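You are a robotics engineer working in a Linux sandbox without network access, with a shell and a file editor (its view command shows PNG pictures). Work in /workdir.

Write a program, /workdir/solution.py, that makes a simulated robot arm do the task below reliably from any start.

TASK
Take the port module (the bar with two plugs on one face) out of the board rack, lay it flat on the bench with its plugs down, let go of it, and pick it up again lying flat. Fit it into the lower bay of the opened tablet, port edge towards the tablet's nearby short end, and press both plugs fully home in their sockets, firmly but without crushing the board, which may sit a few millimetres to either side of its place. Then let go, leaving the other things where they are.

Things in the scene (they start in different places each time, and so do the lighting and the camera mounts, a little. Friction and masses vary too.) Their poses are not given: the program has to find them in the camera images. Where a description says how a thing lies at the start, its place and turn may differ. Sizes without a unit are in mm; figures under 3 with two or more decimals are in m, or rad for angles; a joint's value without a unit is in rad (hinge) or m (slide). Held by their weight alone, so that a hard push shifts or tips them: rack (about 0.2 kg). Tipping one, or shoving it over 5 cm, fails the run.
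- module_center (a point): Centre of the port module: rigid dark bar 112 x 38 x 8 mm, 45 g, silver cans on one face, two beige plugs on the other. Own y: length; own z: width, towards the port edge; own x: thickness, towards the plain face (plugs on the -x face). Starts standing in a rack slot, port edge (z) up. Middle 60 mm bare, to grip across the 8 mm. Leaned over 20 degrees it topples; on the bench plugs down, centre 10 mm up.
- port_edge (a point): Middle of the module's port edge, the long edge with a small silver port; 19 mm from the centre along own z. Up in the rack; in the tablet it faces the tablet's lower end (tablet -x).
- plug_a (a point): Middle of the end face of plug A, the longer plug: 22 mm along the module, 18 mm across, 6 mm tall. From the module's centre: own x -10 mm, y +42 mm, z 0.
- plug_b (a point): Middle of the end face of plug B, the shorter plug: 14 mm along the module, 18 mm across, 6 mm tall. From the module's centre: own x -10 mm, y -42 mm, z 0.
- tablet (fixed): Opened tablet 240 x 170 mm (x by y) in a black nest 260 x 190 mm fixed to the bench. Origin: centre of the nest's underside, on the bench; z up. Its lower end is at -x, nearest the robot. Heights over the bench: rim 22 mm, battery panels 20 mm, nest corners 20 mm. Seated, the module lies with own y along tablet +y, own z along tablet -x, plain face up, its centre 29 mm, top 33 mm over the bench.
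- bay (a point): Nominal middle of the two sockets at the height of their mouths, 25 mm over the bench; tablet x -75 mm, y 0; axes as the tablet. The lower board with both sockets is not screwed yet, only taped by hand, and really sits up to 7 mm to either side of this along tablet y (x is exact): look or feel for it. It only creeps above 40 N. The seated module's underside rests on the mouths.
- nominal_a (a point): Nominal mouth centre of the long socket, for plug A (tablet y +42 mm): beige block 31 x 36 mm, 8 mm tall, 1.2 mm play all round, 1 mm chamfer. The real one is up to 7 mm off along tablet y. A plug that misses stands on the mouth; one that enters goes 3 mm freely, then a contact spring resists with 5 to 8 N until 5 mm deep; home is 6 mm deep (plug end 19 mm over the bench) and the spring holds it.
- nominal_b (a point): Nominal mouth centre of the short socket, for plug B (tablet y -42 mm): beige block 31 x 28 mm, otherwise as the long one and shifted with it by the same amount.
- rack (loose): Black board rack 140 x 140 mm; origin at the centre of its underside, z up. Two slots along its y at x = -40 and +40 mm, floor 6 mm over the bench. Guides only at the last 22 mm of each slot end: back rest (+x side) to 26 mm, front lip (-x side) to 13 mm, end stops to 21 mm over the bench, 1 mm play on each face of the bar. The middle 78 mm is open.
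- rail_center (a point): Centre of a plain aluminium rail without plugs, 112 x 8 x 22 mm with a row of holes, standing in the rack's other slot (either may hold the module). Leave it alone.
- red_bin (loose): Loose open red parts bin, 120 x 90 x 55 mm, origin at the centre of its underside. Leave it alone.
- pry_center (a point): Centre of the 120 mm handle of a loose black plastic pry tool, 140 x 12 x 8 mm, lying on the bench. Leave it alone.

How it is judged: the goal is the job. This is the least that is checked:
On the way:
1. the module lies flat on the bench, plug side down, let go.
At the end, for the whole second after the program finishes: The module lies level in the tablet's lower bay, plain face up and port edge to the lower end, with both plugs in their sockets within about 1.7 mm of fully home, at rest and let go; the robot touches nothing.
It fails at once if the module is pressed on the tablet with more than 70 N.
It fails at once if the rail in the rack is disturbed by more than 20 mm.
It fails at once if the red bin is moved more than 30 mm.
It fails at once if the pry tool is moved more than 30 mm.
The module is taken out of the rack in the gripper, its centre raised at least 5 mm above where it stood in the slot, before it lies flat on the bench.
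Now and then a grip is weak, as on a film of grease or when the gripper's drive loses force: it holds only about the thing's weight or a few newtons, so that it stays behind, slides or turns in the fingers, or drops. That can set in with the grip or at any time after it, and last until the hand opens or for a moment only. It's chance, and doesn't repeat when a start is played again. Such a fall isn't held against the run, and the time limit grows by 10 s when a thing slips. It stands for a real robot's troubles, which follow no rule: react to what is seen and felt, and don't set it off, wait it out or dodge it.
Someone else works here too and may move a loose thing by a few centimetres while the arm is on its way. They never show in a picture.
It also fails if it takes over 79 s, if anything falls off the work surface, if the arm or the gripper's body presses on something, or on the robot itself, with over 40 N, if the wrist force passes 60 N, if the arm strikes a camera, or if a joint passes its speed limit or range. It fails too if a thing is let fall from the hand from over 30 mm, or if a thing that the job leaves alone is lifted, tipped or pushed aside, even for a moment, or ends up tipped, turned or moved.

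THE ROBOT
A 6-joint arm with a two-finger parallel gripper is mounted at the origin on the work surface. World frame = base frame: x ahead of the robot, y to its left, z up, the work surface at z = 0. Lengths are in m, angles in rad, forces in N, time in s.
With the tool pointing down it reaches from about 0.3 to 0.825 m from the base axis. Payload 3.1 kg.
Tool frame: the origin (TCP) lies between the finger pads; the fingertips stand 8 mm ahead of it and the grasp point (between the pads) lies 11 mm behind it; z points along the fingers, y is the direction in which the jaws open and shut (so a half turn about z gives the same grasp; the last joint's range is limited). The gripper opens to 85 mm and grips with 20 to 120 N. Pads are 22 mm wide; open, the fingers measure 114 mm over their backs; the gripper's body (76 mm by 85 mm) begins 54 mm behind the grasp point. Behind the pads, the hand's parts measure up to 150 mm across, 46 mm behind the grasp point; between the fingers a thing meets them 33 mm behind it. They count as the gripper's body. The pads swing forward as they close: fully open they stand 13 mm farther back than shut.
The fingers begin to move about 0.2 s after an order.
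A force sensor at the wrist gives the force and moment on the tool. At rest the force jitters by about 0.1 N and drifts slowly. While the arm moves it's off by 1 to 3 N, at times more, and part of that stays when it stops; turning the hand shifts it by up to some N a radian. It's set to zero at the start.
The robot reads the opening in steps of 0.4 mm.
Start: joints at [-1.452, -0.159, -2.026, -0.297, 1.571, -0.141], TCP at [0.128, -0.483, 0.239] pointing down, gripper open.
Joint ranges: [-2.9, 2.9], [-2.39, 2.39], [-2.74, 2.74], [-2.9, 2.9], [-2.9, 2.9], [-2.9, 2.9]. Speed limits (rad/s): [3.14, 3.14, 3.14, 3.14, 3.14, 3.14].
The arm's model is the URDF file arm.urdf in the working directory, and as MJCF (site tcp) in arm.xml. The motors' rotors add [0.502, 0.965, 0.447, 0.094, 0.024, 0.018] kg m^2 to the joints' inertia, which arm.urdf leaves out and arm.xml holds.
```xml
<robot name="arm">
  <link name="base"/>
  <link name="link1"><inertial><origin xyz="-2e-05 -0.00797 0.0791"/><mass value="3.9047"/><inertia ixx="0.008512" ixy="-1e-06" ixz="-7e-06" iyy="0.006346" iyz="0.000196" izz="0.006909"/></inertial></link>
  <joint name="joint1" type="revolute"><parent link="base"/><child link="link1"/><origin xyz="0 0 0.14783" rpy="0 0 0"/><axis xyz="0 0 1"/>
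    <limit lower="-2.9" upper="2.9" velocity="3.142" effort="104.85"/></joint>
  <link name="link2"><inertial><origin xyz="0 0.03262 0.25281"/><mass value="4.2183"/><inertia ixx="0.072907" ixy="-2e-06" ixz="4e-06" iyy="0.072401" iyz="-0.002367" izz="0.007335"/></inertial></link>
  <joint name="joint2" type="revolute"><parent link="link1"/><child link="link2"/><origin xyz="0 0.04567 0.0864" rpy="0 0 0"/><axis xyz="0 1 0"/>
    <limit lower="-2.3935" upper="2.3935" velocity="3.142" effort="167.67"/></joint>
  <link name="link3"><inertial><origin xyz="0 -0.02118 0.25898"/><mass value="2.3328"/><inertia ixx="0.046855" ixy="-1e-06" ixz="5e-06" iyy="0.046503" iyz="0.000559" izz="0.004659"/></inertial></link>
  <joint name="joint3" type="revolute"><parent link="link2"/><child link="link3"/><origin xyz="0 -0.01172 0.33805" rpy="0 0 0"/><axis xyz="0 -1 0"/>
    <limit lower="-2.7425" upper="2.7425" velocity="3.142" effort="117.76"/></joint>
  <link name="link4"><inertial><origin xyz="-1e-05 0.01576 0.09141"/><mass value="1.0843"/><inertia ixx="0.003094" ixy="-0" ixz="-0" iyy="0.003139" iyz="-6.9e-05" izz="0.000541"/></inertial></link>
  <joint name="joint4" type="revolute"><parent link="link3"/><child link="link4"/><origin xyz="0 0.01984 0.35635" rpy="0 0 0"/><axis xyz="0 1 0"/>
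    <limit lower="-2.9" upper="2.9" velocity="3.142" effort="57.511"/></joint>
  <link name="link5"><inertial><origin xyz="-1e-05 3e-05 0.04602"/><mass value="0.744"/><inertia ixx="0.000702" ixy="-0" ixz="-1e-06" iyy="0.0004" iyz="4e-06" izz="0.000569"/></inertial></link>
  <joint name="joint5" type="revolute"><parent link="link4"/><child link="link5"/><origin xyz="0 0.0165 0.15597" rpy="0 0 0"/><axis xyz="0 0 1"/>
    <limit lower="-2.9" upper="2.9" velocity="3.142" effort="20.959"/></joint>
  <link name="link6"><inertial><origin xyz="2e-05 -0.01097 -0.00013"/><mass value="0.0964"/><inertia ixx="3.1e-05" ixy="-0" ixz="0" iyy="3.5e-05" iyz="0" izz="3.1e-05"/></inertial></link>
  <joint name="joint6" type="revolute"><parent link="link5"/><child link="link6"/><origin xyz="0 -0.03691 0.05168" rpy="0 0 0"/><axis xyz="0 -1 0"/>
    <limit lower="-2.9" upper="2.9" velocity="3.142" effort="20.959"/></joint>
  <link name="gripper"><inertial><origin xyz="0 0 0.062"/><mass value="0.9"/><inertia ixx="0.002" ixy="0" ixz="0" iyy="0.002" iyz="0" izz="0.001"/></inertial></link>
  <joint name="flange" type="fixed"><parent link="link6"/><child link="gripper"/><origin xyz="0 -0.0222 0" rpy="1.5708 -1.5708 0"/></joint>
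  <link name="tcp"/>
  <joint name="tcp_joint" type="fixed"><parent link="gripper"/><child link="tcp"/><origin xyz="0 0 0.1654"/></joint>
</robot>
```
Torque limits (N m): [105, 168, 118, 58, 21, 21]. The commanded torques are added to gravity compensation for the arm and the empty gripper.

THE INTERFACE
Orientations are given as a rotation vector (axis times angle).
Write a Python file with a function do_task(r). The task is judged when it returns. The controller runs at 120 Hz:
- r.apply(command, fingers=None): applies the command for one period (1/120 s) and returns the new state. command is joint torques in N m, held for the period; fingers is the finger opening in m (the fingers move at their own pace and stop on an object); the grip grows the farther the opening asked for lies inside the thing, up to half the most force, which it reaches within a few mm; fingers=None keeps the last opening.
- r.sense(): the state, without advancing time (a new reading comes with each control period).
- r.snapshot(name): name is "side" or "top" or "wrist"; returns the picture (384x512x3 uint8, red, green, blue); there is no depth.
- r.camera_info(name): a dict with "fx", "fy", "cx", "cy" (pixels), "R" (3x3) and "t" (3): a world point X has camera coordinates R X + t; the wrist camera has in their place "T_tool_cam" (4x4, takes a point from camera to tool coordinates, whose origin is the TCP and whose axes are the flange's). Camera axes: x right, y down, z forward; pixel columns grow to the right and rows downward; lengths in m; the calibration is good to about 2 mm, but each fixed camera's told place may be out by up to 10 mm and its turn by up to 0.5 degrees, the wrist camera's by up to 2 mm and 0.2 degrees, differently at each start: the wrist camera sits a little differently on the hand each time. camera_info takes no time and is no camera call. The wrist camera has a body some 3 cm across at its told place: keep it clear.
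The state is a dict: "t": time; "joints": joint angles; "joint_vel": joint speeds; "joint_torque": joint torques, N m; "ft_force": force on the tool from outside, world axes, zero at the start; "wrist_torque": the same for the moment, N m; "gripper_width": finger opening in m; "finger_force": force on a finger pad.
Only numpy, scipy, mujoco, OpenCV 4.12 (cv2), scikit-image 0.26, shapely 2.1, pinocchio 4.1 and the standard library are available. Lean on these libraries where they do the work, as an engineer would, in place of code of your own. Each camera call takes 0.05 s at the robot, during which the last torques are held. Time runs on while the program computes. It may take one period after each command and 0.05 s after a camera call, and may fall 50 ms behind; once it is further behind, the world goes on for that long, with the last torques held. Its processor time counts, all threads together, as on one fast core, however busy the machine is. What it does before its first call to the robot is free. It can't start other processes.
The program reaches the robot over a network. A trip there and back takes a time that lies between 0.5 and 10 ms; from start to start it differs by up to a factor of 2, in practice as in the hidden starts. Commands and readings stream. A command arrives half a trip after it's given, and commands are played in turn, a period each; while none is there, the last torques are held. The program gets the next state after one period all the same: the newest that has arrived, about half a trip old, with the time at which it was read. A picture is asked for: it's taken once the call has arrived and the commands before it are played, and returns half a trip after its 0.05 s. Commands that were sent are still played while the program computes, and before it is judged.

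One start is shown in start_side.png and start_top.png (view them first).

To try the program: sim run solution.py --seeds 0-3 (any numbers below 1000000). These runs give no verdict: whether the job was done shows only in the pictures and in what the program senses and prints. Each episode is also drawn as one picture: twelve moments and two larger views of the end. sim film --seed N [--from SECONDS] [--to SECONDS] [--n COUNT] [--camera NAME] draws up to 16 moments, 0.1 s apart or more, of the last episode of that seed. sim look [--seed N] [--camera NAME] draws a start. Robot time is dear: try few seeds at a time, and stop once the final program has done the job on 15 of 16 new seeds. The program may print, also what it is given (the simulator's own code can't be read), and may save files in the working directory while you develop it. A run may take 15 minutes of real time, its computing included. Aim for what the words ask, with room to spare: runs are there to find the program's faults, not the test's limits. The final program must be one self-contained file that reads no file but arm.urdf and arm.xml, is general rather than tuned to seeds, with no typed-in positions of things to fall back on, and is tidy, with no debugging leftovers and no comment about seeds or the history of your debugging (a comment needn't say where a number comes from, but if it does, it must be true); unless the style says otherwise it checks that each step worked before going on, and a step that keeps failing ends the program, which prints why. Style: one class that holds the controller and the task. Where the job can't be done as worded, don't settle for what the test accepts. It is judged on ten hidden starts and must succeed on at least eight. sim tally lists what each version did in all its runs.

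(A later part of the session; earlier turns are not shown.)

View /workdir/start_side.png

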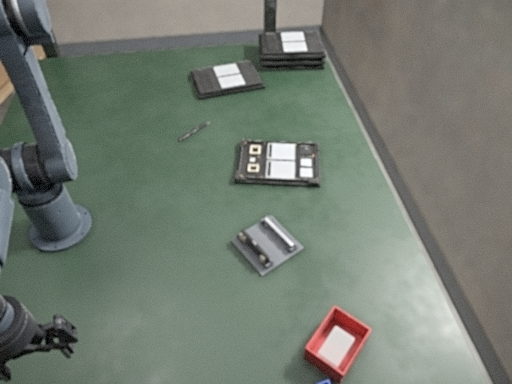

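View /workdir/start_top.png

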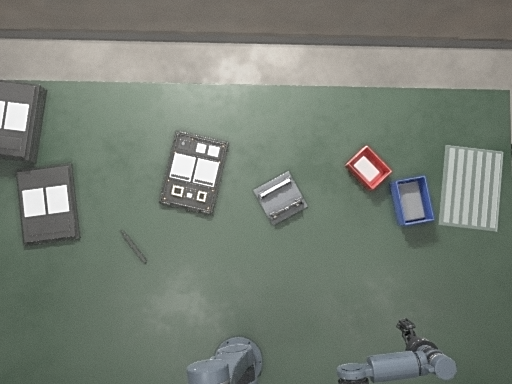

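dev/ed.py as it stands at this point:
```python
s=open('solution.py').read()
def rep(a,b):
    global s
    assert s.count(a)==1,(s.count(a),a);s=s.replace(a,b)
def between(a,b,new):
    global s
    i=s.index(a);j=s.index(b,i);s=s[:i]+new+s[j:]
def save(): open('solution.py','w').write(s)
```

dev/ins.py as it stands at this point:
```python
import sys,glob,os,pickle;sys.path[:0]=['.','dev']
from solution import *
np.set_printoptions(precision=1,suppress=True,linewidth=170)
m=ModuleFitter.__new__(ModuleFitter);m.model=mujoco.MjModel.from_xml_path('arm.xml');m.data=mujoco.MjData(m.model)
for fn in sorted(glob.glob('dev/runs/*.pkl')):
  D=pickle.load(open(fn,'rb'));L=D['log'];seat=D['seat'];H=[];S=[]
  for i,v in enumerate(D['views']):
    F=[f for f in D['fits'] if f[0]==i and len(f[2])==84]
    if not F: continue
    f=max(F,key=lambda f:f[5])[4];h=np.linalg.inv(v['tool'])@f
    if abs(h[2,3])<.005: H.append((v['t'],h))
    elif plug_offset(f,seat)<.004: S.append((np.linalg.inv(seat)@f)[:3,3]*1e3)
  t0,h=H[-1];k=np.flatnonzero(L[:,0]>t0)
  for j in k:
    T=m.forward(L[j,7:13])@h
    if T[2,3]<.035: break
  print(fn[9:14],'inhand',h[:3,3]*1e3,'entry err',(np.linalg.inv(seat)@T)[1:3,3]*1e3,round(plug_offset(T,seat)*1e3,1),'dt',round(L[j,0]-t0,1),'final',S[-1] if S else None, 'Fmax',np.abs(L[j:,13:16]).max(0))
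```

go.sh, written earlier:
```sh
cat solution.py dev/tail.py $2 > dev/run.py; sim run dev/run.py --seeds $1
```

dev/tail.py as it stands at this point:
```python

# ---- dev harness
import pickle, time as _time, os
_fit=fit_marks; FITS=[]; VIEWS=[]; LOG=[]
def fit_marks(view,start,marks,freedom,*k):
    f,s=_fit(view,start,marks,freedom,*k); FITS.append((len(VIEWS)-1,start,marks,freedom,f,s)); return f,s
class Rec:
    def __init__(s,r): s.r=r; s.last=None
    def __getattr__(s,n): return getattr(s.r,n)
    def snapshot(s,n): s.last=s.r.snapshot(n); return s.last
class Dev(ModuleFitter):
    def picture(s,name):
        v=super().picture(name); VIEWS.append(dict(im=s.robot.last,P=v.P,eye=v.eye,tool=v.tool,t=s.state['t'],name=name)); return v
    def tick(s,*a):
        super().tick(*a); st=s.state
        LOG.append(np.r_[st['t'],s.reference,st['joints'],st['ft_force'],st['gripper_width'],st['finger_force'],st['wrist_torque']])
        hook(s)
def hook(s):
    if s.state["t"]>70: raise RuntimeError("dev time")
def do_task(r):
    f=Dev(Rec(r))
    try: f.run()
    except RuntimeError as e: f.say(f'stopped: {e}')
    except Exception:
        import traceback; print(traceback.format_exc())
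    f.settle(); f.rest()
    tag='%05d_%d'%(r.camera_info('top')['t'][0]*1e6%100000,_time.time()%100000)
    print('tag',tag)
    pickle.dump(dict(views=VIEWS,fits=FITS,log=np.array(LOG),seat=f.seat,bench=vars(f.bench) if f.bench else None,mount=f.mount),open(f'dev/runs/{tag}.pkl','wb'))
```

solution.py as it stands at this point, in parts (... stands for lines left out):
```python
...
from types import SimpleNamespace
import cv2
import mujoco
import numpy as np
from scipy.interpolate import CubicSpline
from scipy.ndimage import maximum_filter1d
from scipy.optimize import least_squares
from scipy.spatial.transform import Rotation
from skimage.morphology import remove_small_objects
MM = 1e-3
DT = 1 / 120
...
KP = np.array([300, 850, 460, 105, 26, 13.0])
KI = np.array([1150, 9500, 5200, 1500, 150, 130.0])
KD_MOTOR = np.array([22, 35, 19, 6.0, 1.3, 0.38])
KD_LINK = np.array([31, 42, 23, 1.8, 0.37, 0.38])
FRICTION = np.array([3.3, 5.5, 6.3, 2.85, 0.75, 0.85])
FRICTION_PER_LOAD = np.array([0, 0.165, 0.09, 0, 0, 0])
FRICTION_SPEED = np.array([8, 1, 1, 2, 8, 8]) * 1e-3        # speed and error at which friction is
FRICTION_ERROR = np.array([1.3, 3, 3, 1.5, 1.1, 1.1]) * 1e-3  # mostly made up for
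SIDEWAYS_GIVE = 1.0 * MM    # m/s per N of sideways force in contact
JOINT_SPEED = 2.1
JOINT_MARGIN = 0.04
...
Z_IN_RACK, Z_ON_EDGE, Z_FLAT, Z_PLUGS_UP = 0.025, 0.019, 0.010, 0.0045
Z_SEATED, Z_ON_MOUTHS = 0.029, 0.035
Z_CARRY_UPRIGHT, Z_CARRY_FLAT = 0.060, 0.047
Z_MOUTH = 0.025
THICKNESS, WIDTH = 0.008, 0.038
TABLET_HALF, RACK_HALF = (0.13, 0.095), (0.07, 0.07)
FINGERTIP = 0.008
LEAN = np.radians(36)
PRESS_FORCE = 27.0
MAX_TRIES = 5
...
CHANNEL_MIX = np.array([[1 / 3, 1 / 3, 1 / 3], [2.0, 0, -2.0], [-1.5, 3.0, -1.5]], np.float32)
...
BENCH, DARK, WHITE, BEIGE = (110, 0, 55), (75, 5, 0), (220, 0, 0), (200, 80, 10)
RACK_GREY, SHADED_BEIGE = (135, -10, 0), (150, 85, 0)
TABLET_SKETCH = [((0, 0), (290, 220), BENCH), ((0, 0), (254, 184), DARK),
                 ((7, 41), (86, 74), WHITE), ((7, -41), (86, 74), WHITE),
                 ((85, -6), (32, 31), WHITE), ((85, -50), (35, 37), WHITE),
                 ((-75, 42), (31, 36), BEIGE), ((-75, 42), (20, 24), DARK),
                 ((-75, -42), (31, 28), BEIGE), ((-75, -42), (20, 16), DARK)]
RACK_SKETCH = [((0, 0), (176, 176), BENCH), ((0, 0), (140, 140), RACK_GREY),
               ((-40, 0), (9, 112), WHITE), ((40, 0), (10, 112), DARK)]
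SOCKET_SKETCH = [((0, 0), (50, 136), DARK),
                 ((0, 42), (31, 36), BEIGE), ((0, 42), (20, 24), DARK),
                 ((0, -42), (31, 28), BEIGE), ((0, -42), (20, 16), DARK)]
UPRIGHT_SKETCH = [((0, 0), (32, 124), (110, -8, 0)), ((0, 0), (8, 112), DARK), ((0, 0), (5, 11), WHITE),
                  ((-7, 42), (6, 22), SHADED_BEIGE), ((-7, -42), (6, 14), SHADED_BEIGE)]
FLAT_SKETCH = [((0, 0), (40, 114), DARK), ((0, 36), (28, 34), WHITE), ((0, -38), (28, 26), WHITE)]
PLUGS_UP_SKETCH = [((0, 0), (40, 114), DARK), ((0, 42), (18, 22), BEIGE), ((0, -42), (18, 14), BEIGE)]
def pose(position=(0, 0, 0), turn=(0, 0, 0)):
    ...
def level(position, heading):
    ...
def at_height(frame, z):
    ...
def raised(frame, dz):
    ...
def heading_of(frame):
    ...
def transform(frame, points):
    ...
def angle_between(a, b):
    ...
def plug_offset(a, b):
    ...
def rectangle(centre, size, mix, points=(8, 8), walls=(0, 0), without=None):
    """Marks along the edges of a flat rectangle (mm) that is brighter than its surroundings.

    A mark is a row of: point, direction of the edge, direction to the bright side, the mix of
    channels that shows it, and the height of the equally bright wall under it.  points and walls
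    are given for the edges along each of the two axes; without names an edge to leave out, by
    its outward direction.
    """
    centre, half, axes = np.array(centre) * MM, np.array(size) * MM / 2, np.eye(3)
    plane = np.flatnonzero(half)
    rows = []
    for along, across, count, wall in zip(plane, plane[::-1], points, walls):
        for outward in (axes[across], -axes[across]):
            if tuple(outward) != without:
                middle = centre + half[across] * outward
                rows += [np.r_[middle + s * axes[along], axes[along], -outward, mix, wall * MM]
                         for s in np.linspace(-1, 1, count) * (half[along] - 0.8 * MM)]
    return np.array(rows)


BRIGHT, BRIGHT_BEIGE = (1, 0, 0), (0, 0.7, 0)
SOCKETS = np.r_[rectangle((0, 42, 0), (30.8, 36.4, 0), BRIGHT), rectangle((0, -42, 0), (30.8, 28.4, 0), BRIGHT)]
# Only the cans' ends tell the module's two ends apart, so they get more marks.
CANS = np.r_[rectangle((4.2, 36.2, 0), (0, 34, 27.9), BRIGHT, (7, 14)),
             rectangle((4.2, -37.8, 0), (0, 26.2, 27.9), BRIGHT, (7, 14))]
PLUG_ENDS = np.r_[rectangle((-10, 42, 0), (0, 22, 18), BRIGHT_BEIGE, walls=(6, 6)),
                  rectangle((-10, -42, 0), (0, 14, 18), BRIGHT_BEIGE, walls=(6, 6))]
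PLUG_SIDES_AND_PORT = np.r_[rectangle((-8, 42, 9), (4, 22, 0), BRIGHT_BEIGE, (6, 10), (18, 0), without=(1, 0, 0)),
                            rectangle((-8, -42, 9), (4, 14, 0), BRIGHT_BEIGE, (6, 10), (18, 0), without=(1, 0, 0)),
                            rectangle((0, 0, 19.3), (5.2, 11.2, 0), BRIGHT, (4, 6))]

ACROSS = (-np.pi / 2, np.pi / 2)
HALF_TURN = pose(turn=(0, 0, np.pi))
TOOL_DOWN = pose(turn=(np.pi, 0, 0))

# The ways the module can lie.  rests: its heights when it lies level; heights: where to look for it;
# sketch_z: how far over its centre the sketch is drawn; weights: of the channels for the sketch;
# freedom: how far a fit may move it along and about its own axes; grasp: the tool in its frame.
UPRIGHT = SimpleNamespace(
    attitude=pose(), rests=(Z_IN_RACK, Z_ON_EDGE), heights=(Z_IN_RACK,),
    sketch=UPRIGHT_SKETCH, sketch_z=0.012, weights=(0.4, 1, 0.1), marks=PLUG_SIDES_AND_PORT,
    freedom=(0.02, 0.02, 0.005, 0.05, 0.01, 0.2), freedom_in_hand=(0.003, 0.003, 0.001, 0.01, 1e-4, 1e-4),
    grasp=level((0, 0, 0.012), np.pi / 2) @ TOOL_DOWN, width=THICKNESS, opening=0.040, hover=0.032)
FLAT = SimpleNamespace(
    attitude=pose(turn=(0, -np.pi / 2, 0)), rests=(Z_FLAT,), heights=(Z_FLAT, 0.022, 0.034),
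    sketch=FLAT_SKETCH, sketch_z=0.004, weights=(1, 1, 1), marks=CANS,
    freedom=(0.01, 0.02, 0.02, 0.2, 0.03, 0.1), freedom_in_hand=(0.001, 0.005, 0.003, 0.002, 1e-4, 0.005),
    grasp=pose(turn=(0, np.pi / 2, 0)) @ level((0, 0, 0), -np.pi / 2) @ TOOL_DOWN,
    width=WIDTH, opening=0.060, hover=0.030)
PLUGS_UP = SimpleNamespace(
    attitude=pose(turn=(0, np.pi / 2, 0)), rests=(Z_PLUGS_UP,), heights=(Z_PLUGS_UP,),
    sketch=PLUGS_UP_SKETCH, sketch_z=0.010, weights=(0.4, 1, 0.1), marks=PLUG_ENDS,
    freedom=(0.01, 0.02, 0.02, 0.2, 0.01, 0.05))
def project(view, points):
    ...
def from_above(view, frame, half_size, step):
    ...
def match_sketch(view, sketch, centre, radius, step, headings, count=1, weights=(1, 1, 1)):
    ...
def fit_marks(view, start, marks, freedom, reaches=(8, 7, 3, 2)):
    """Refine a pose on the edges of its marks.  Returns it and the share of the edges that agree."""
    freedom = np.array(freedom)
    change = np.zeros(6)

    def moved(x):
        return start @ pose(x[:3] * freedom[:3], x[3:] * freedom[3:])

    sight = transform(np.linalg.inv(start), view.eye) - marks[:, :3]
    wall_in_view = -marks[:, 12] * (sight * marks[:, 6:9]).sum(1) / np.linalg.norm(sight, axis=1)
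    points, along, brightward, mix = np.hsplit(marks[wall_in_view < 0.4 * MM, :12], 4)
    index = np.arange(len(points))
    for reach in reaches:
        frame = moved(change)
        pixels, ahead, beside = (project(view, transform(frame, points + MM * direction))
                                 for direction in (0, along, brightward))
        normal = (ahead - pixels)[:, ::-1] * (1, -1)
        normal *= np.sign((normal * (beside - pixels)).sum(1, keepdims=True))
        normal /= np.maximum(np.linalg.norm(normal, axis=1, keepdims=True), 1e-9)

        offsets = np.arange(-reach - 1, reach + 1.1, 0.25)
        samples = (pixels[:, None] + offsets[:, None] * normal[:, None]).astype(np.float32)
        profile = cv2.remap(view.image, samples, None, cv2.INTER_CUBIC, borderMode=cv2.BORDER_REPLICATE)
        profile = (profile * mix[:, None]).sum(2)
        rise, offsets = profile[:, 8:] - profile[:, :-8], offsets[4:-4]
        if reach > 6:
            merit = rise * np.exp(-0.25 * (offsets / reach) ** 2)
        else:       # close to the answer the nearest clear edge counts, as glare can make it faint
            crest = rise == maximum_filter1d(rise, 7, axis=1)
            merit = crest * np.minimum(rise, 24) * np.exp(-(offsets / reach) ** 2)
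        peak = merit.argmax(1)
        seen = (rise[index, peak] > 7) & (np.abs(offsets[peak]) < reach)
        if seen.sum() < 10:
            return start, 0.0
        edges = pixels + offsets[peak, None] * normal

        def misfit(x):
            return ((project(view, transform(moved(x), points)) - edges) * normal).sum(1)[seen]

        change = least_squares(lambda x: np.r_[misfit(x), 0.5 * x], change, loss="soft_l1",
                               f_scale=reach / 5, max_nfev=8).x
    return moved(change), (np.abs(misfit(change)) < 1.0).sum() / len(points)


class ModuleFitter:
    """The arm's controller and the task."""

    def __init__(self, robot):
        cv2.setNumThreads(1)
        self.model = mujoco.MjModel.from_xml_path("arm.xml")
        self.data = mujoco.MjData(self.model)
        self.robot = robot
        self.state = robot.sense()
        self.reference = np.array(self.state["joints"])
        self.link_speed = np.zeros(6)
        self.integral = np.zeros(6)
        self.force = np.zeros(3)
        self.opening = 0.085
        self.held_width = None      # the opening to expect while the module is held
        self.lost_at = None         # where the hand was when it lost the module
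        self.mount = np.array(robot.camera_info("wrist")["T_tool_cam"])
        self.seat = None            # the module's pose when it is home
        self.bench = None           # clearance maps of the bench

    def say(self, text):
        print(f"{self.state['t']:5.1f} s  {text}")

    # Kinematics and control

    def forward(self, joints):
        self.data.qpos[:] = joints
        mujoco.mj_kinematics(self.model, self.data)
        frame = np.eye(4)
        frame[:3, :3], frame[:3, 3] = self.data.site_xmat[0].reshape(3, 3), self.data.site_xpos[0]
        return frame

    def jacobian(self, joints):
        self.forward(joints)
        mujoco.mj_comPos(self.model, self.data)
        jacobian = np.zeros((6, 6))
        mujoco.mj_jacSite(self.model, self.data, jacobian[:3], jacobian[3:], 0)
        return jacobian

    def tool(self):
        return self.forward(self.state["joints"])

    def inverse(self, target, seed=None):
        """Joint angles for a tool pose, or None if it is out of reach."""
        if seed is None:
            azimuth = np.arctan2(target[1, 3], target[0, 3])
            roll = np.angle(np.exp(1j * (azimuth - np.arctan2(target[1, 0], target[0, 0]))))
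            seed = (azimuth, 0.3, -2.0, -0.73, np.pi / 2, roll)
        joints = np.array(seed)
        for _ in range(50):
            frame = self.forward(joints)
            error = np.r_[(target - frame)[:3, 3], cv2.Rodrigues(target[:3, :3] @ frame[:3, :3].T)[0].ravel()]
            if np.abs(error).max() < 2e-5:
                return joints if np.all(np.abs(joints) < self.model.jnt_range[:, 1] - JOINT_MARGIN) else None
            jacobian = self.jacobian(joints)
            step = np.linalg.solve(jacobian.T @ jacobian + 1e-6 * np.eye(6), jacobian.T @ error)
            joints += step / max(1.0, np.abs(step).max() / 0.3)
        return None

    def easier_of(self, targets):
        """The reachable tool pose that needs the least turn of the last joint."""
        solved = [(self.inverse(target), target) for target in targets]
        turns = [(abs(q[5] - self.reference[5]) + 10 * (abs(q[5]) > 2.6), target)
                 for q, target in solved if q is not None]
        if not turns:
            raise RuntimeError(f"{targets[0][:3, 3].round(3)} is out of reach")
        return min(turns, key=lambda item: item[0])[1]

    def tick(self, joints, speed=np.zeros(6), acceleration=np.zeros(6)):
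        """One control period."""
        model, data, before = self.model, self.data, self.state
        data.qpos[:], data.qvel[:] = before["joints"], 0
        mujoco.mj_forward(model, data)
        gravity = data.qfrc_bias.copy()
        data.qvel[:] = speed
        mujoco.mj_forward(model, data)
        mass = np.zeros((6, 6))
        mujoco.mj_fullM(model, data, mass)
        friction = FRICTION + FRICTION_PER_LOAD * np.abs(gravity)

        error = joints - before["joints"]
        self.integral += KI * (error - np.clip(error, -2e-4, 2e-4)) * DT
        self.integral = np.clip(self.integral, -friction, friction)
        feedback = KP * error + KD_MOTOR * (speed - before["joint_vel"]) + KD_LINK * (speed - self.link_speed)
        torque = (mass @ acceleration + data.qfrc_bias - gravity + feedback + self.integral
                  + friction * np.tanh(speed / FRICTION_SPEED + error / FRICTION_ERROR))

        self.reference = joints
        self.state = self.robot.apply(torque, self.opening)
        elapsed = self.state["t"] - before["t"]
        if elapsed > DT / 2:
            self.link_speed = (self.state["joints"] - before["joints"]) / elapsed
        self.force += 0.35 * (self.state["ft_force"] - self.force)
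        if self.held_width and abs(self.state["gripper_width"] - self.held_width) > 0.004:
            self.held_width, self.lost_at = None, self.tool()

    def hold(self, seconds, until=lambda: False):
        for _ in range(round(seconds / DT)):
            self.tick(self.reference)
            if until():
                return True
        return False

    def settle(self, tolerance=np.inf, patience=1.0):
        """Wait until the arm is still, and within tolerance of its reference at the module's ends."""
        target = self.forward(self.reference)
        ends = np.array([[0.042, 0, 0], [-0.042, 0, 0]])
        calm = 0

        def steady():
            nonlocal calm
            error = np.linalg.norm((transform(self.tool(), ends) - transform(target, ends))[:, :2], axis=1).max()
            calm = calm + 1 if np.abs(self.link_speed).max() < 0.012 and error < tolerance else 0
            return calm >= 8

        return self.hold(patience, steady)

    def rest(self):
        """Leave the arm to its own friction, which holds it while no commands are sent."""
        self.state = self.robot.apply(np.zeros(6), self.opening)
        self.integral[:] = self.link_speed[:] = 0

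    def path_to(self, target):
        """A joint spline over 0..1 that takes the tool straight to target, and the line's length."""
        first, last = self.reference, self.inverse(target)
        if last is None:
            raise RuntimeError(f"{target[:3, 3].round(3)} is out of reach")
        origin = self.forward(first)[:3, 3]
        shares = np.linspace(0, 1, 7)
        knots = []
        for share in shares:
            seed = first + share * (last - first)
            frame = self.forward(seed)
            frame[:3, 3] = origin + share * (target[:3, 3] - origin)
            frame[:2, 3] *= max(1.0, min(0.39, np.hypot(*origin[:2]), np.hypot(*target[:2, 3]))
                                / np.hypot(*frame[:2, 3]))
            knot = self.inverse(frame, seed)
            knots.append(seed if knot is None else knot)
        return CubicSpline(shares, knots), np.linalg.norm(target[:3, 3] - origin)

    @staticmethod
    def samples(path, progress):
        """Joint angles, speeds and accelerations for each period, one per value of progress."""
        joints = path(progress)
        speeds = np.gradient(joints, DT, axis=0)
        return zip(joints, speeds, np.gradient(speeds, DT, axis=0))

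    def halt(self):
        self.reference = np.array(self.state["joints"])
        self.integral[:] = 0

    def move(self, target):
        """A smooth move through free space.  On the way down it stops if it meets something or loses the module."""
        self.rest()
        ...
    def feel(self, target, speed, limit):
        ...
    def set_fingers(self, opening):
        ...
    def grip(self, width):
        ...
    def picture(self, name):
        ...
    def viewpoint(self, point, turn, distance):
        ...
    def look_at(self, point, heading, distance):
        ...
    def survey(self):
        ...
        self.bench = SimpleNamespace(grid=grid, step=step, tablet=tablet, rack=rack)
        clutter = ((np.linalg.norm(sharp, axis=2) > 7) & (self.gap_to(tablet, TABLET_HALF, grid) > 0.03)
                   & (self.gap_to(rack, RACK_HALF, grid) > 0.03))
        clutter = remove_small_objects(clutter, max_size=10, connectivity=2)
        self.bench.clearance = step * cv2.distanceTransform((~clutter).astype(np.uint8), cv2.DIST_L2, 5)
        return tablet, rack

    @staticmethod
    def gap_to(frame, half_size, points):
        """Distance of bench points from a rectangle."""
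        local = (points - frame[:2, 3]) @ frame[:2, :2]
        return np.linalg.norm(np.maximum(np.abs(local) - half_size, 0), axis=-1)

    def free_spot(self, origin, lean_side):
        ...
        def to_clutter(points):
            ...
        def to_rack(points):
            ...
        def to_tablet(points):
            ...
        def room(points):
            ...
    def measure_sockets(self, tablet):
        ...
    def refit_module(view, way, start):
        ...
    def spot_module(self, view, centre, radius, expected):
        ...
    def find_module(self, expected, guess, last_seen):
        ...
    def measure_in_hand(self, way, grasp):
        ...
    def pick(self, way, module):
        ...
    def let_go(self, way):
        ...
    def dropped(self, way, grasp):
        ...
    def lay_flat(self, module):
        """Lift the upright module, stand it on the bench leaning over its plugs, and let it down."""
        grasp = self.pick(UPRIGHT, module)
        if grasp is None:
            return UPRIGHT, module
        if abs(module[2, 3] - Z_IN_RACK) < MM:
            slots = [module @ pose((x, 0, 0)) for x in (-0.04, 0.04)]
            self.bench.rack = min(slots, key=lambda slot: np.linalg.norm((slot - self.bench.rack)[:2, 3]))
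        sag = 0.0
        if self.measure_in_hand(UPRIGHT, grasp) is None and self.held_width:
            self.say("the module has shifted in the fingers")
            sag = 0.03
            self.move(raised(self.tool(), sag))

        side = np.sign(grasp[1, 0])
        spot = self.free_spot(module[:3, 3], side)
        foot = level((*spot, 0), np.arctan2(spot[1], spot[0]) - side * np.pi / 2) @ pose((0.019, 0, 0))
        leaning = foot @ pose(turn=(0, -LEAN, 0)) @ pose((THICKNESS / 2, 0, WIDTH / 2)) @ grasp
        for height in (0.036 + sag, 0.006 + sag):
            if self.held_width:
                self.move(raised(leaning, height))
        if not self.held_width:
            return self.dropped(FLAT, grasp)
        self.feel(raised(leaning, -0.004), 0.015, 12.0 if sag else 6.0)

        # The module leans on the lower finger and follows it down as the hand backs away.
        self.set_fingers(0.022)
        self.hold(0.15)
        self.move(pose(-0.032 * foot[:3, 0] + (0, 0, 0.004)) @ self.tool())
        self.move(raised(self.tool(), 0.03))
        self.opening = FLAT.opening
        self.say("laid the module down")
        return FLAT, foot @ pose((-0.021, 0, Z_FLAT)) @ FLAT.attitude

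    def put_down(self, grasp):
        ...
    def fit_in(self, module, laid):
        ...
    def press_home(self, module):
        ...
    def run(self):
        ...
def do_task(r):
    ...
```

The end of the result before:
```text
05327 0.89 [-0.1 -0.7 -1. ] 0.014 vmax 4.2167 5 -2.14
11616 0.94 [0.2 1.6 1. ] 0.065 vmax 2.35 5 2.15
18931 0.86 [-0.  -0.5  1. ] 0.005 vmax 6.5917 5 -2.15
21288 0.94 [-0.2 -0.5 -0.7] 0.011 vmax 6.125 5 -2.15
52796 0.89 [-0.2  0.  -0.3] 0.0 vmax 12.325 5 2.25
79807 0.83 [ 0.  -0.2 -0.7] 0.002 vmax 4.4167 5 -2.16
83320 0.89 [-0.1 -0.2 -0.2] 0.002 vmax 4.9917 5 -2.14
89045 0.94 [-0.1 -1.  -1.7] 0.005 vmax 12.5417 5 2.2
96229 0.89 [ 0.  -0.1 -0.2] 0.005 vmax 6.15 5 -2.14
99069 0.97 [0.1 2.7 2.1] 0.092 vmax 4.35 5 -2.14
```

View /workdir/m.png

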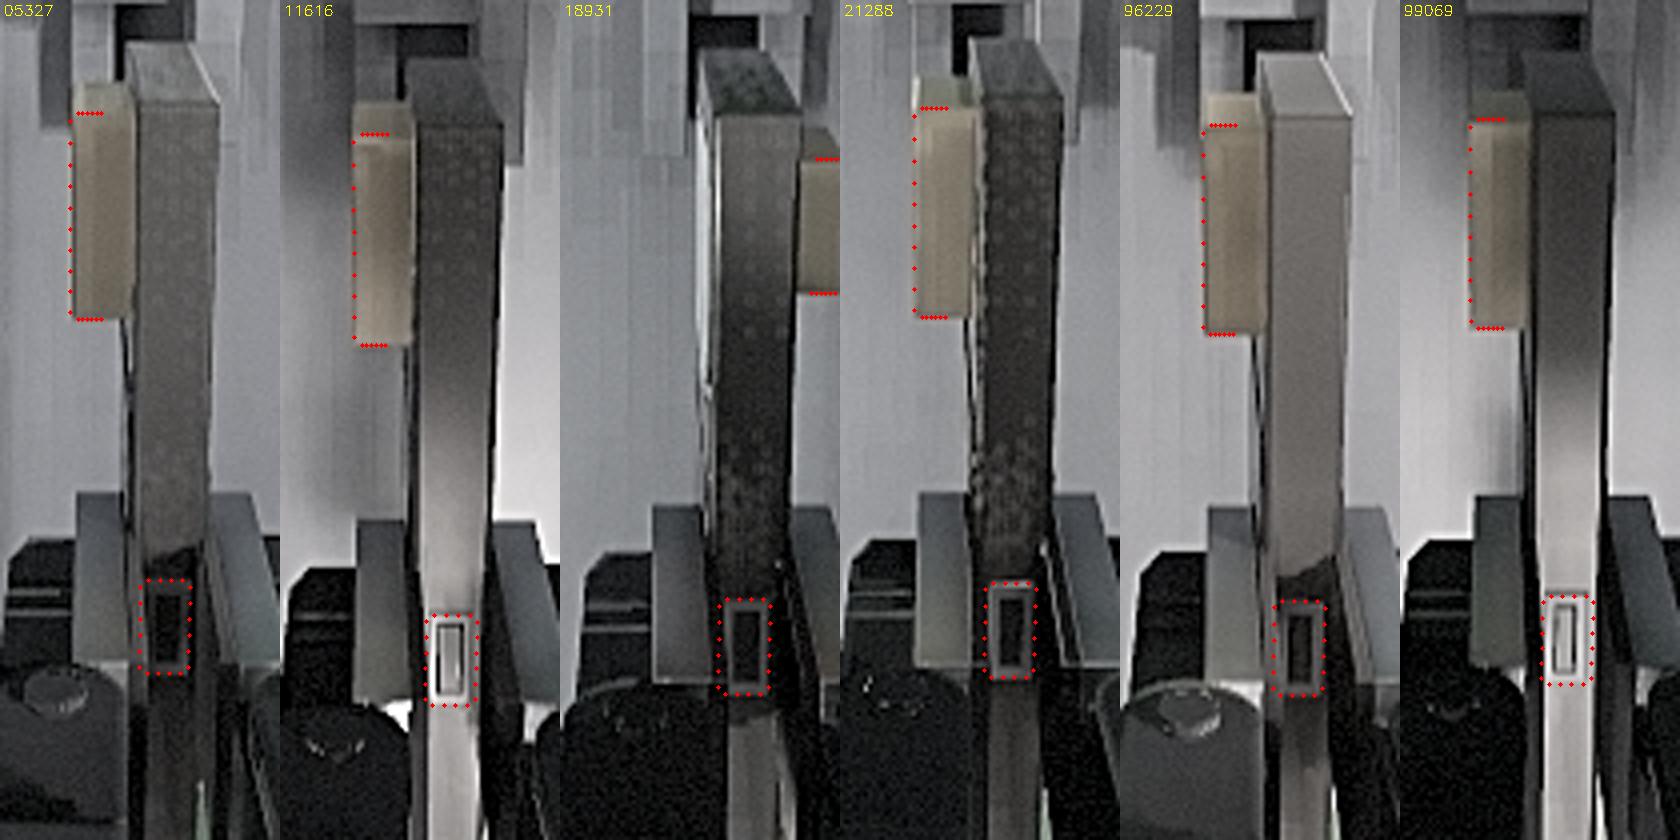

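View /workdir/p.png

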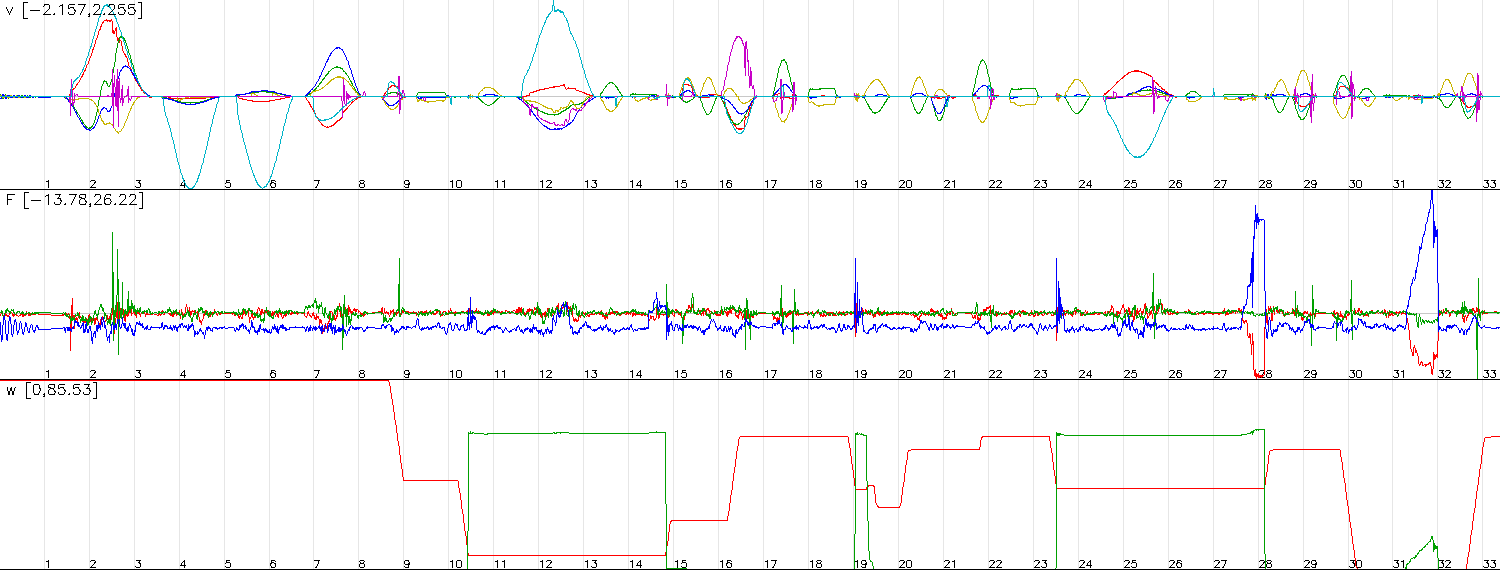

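```bash
cd /workdir; cat > dev/low.py <<'E'
import sys,glob,os,pickle;sys.path[:0]=['.','dev']
from solution import *
m=ModuleFitter.__new__(ModuleFitter);m.model=mujoco.MjModel.from_xml_path('arm.xml');m.data=mujoco.MjData(m.model)
C=np.array([[x,y,.031] for x in(-.056,.056) for y in(-.004,.004)])
for fn in sorted(glob.glob('dev/runs/*.pkl')):
  D=pickle.load(open(fn,'rb'));L=D['log'];t0=[D['views'][f[0]]['t'] for f in D['fits'] if tuple(f[3])[3:]==UPRIGHT.freedom_in_hand[3:]][0]
  K=L[(L[:,0]>t0)&(L[:,0]<t0+3)];T=[m.forward(q) for q in K[:,7:13]];mv=np.array([np.linalg.norm((t-T[-1])[:2,3])>.02 for t in T])
  print(fn[9:14],'low',round(min(transform(t,C)[:,2].min() for t,k in zip(T,mv) if k)*1e3,1),'pitch',np.degrees(max(abs(t[2,0]) for t in T)).round(1),'dFz',np.ptp(K[mv,15]).round(1))
E
python dev/low.py; sim film --seed 109 --from 11.8 --to 12.9 --n 12 --camera wrist
```

```bash
cd /workdir; cp $(ls -t pics/part_*_109.png | head -1) m.png
```

View /workdir/m.png

```text
05327 low 22.4 pitch 15.0 dFz 4.2
11616 low 41.0 pitch 15.1 dFz 3.4
18931 low 26.3 pitch 11.2 dFz 3.4
21288 low 23.7 pitch 14.2 dFz 3.6
52796 low 21.4 pitch 14.6 dFz 7.3
79807 low 23.8 pitch 14.0 dFz 2.8
83320 low 21.2 pitch 16.7 dFz 3.5
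89045 low 24.0 pitch 15.4 dFz 6.5
96229 low 21.8 pitch 15.8 dFz 2.6
99069 low 41.0 pitch 18.1 dFz 3.9
picture: /workdir/pics/part_3_109.png
```

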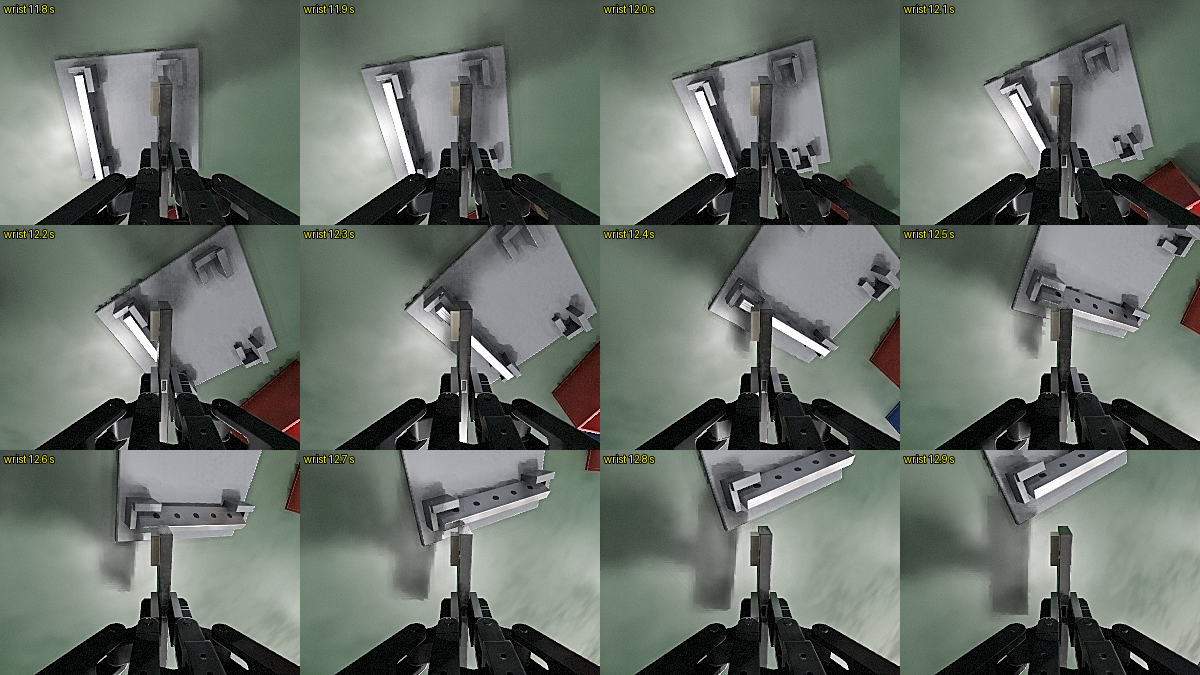

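```bash
cd /workdir; cat > dev/edit10.py <<'E'
from ed import *
between('    def path_to(','    @staticmethod\n    def samples','''    def path_to(self, target):
        """A joint spline over 0..1 that takes the tool straight to target, and the line's length.

        Turn, pitch and lean change evenly and separately, so that a held module's ends do not dip.
        The line is bent outwards where it would pass too close to the base.
        """
        first, last = self.reference, self.inverse(target)
        if last is None:
            raise RuntimeError(f"{target[:3, 3].round(3)} is out of reach")
        origin = self.forward(first)
        angles = Rotation.from_matrix([(frame @ TOOL_DOWN)[:3, :3] for frame in (origin, target)]).as_euler("ZYX")
        change = angles[1] - angles[0]
        joint_turn = (last - first)[0] - (last - first)[5]
        change[0] += 2 * np.pi * np.round((joint_turn - change[0]) / (2 * np.pi))
        least_radius = min(0.39, np.hypot(*origin[:2, 3]), np.hypot(*target[:2, 3]))
        shares = np.linspace(0, 1, 9)
        knots = []
        for share in shares:
            position = origin[:3, 3] + share * (target - origin)[:3, 3]
            position[:2] *= max(1.0, least_radius / np.hypot(*position[:2]))
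            frame = pose(position, Rotation.from_euler("ZYX", angles[0] + share * change).as_rotvec()) @ TOOL_DOWN
            seed = first + share * (last - first)
            knot = self.inverse(frame, seed)
            knots.append(seed if knot is None else knot)
        return CubicSpline(shares, knots), np.linalg.norm((target - origin)[:3, 3])

''')
rep('freedom_in_hand=(0.003, 0.003, 0.001, 0.01, 1e-4, 1e-4)','freedom_in_hand=(0.002, 0.001, 5e-4, 0.002, 1e-4, 1e-4)')
rep('(0.036 + sag, 0.006 + sag)','(0.040 + sag, 0.006 + sag)')
save()
E
PYTHONPATH=dev python dev/edit10.py
python - <<'E'
s=open('/workdir/dev/tail.py').read()
s=s.replace("    f.settle(); f.rest()\n","""    f.settle(); f.rest()
    if f.seat is not None and f.state['t']<72:
        try:
            f.move(raised(f.tool(),.1)); f.move(level((.13,-.48,.24),-1.3)@TOOL_DOWN); f.picture('top')
        except RuntimeError: pass
""")
open('/workdir/dev/tail.py','w').write(s)
E
cat > dev/diff.py <<'E'
import sys,glob,pickle,cv2,numpy as np
T=[]
for fn in sorted(glob.glob('dev/runs/*.pkl'))[:12]:
    V=pickle.load(open(fn,'rb'))['views'];a,b=[V[i]['im'][110:290,100:420].mean(2) for i in(0,-1)]
    im=cv2.resize(np.dstack([b,b,a]).astype(np.uint8),None,fx=1.7,fy=1.7,interpolation=cv2.INTER_CUBIC);cv2.putText(im,fn[9:14],(3,15),0,.5,(0,255,255));T.append(im)
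while len(T)%3:T.append(T[0]*0)
cv2.imwrite('m.png',np.vstack([np.hstack(T[i:i+3]) for i in range(0,len(T),3)]))
E
mv dev/runs/* dev/old; bash dev/go.sh 109-110 | grep -v drawn; bash dev/go.sh 116-122 | grep -v drawn; python dev/low.py; python dev/ins.py; python dev/diff.py
```

View /workdir/m.png

```text
seed 109: ran (33.27 s, 1.25 s of it while the program computed)
  peaks (forces smoothed over 0.04 s; joint_speed as a share of its limit): {'wrist_N': 26.96, 'joint_speed': 0.68}
  printed:
      6.8 s  sockets at [0.5134 0.0837], camera off by [-0.3 -3.   0.9] mm, views agree to 0.2 mm
     16.5 s  laid the module down
     24.0 s  plugs pushed in, -0.2 mm short of home
     28.4 s  pressed, -0.2 mm short of home
     29.1 s  the module is seated
    tag 52796_19785
seed 110: ran (33.0 s, 1.24 s of it while the program computed)
  peaks (forces smoothed over 0.04 s; joint_speed as a share of its limit): {'wrist_N': 26.03, 'joint_speed': 0.69}
  printed:
      6.7 s  sockets at [0.5122 0.1164], camera off by [ 1.3 -1.1  1.7] mm, views agree to 0.1 mm
     16.2 s  laid the module down
     23.7 s  plugs pushed in, -0.1 mm short of home
     28.1 s  pressed, -0.2 mm short of home
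     28.8 s  the module is seated
    tag 11616_19786
2 run
seed 116: ran (34.83 s, 1.18 s of it while the program computed)
  peaks (forces smoothed over 0.04 s; joint_speed as a share of its limit): {'wrist_N': 25.91, 'joint_speed': 0.68}
  printed:
      6.8 s  sockets at [0.5417 0.1659], camera off by [-1.5 -0.1  0.3] mm, views agree to 0.1 mm
     17.2 s  laid the module down
     25.2 s  plugs pushed in, -0.3 mm short of home
     29.8 s  pressed, -0.2 mm short of home
     30.5 s  the module is seated
    tag 19498_19822
seed 117: ran (32.93 s, 1.13 s of it while the program computed)
  peaks (forces smoothed over 0.04 s; joint_speed as a share of its limit): {'wrist_N': 25.68, 'joint_speed': 0.68}
  printed:
      6.9 s  sockets at [0.6076 0.1618], camera off by [-0.4 -1.2 -1. ] mm, views agree to 0.2 mm
     16.4 s  laid the module down
     23.5 s  plugs pushed in, -0.2 mm short of home
     27.9 s  pressed, -0.2 mm short of home
     28.6 s  the module is seated
    tag 19584_19820
seed 118: ran (37.78 s, 1.21 s of it while the program computed)
  peaks (forces smoothed over 0.04 s; joint_speed as a share of its limit): {'wrist_N': 26.35, 'joint_speed': 0.69}
  printed:
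      7.5 s  sockets at [0.5103 0.2877], camera off by [ 0.3 -0.5  0.1] mm, views agree to 0.2 mm
     18.8 s  laid the module down
     28.0 s  plugs pushed in, 0.3 mm short of home
     32.5 s  pressed, -0.2 mm short of home
     33.2 s  the module is seated
    tag 33904_19824
seed 119: ran (35.27 s, 1.21 s of it while the program computed)
  peaks (forces smoothed over 0.04 s; joint_speed as a share of its limit): {'wrist_N': 26.48, 'joint_speed': 0.68}
  printed:
      6.8 s  sockets at [0.5599 0.072 ], camera off by [ 2.4 -1.7  1.6] mm, views agree to 0.1 mm
     16.8 s  laid the module down
     25.9 s  plugs pushed in, -0.1 mm short of home
     30.4 s  pressed, -0.2 mm short of home
     31.1 s  the module is seated
    tag 25791_19822
seed 120: ran (34.54 s, 1.15 s of it while the program computed)
  peaks (forces smoothed over 0.04 s; joint_speed as a share of its limit): {'wrist_N': 25.63, 'joint_speed': 0.68}
  printed:
      6.5 s  sockets at [0.5698 0.0473], camera off by [-0.1 -0.1  0.1] mm, views agree to 0.1 mm
     17.0 s  laid the module down
     25.1 s  plugs pushed in, -0.1 mm short of home
     29.6 s  pressed, -0.2 mm short of home
     30.4 s  the module is seated
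    tag 82139_19858
seed 121: ran (45.51 s, 1.56 s of it while the program computed)
  peaks (forces smoothed over 0.04 s; joint_speed as a share of its limit): {'wrist_N': 26.71, 'joint_speed': 0.68}
  printed:
      8.4 s  sockets at [0.4439 0.229 ], camera off by [-1.  -2.2  1.4] mm, views agree to 0.2 mm
     18.0 s  laid the module down
     22.0 s  the module has shifted in the fingers
     35.6 s  plugs pushed in, 0.0 mm short of home
     40.3 s  pressed, -0.2 mm short of home
     41.0 s  the module is seated
    tag 87494_19872
seed 122: ran (38.25 s, 1.2 s of it while the program computed)
  peaks (forces smoothed over 0.04 s; joint_speed as a share of its limit): {'wrist_N': 26.21, 'joint_speed': 0.68}
  printed:
      8.5 s  sockets at [0.4329 0.2039], camera off by [ 0.9 -1.4 -0.3] mm, views agree to 0.1 mm
     18.4 s  laid the module down
     27.9 s  plugs pushed in, -0.2 mm short of home
     32.3 s  pressed, -0.2 mm short of home
     33.2 s  the module is seated
    tag 14232_19861
7 run
11616 low 39.0 pitch 0.4 dFz 3.1
14232 low 39.3 pitch 0.5 dFz 3.6
19498 low 38.7 pitch 0.4 dFz 2.8
19584 low 39.4 pitch 0.3 dFz 3.9
25791 low 38.8 pitch 0.4 dFz 3.1
33904 low 38.6 pitch 0.4 dFz 3.9
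52796 low 39.3 pitch 0.5 dFz 2.9
82139 low 39.1 pitch 0.4 dFz 3.4
87494 low 39.0 pitch 0.6 dFz 3.1
11616 inhand [-0.3  0.   0.5] entry err [-0.1  0.8] 0.9 dt 0.8 final [ 0.1 -0.2 -1.1] Fmax [12.1 14.8 24.8]
14232 inhand [-0.2  0.   0.7] entry err [0.1 0.9] 1.0 dt 2.7 final [-0.1 -0.3 -1.2] Fmax [11.5  8.6 24.9]
19498 inhand [-0.1 -0.1  0.6] entry err [0.4 0.1] 0.4 dt 1.7 final [ 0.3 -0.1 -1.1] Fmax [15.3 11.9 25.1]
19584 inhand [-0.2 -0.1  0.6] entry err [-0.2 -0.1] 0.2 dt 0.9 final [-0.1 -0.3 -1.1] Fmax [15.7 12.4 24.7]
25791 inhand [-0.  -0.2  0.6] entry err [ 0.3 -0.1] 0.3 dt 2.8 final [ 0.7 -0.2 -1.1] Fmax [16.  13.7 25.5]
33904 inhand [ 0.3 -0.2  0.2] entry err [ 0.1 -0.2] 0.2 dt 2.5 final [ 0.2 -0.2 -1.1] Fmax [15.4 12.4 25.3]
52796 inhand [-0.1 -0.2  0.4] entry err [ 0.4 -0. ] 0.4 dt 1.1 final [ 0.1 -0.2 -1.2] Fmax [15.2 14.6 26. ]
82139 inhand [-0.  -0.1  3.6] entry err [0.4 0.5] 0.6 dt 1.9 final [ 0.1 -0.3 -1.1] Fmax [11.3 13.  24.4]
87494 inhand [-0.1  0.1  3.7] entry err [0.2 0.8] 0.8 dt 2.8 final [-0.  -0.2 -1.1] Fmax [12.6 11.1 25.2]
```

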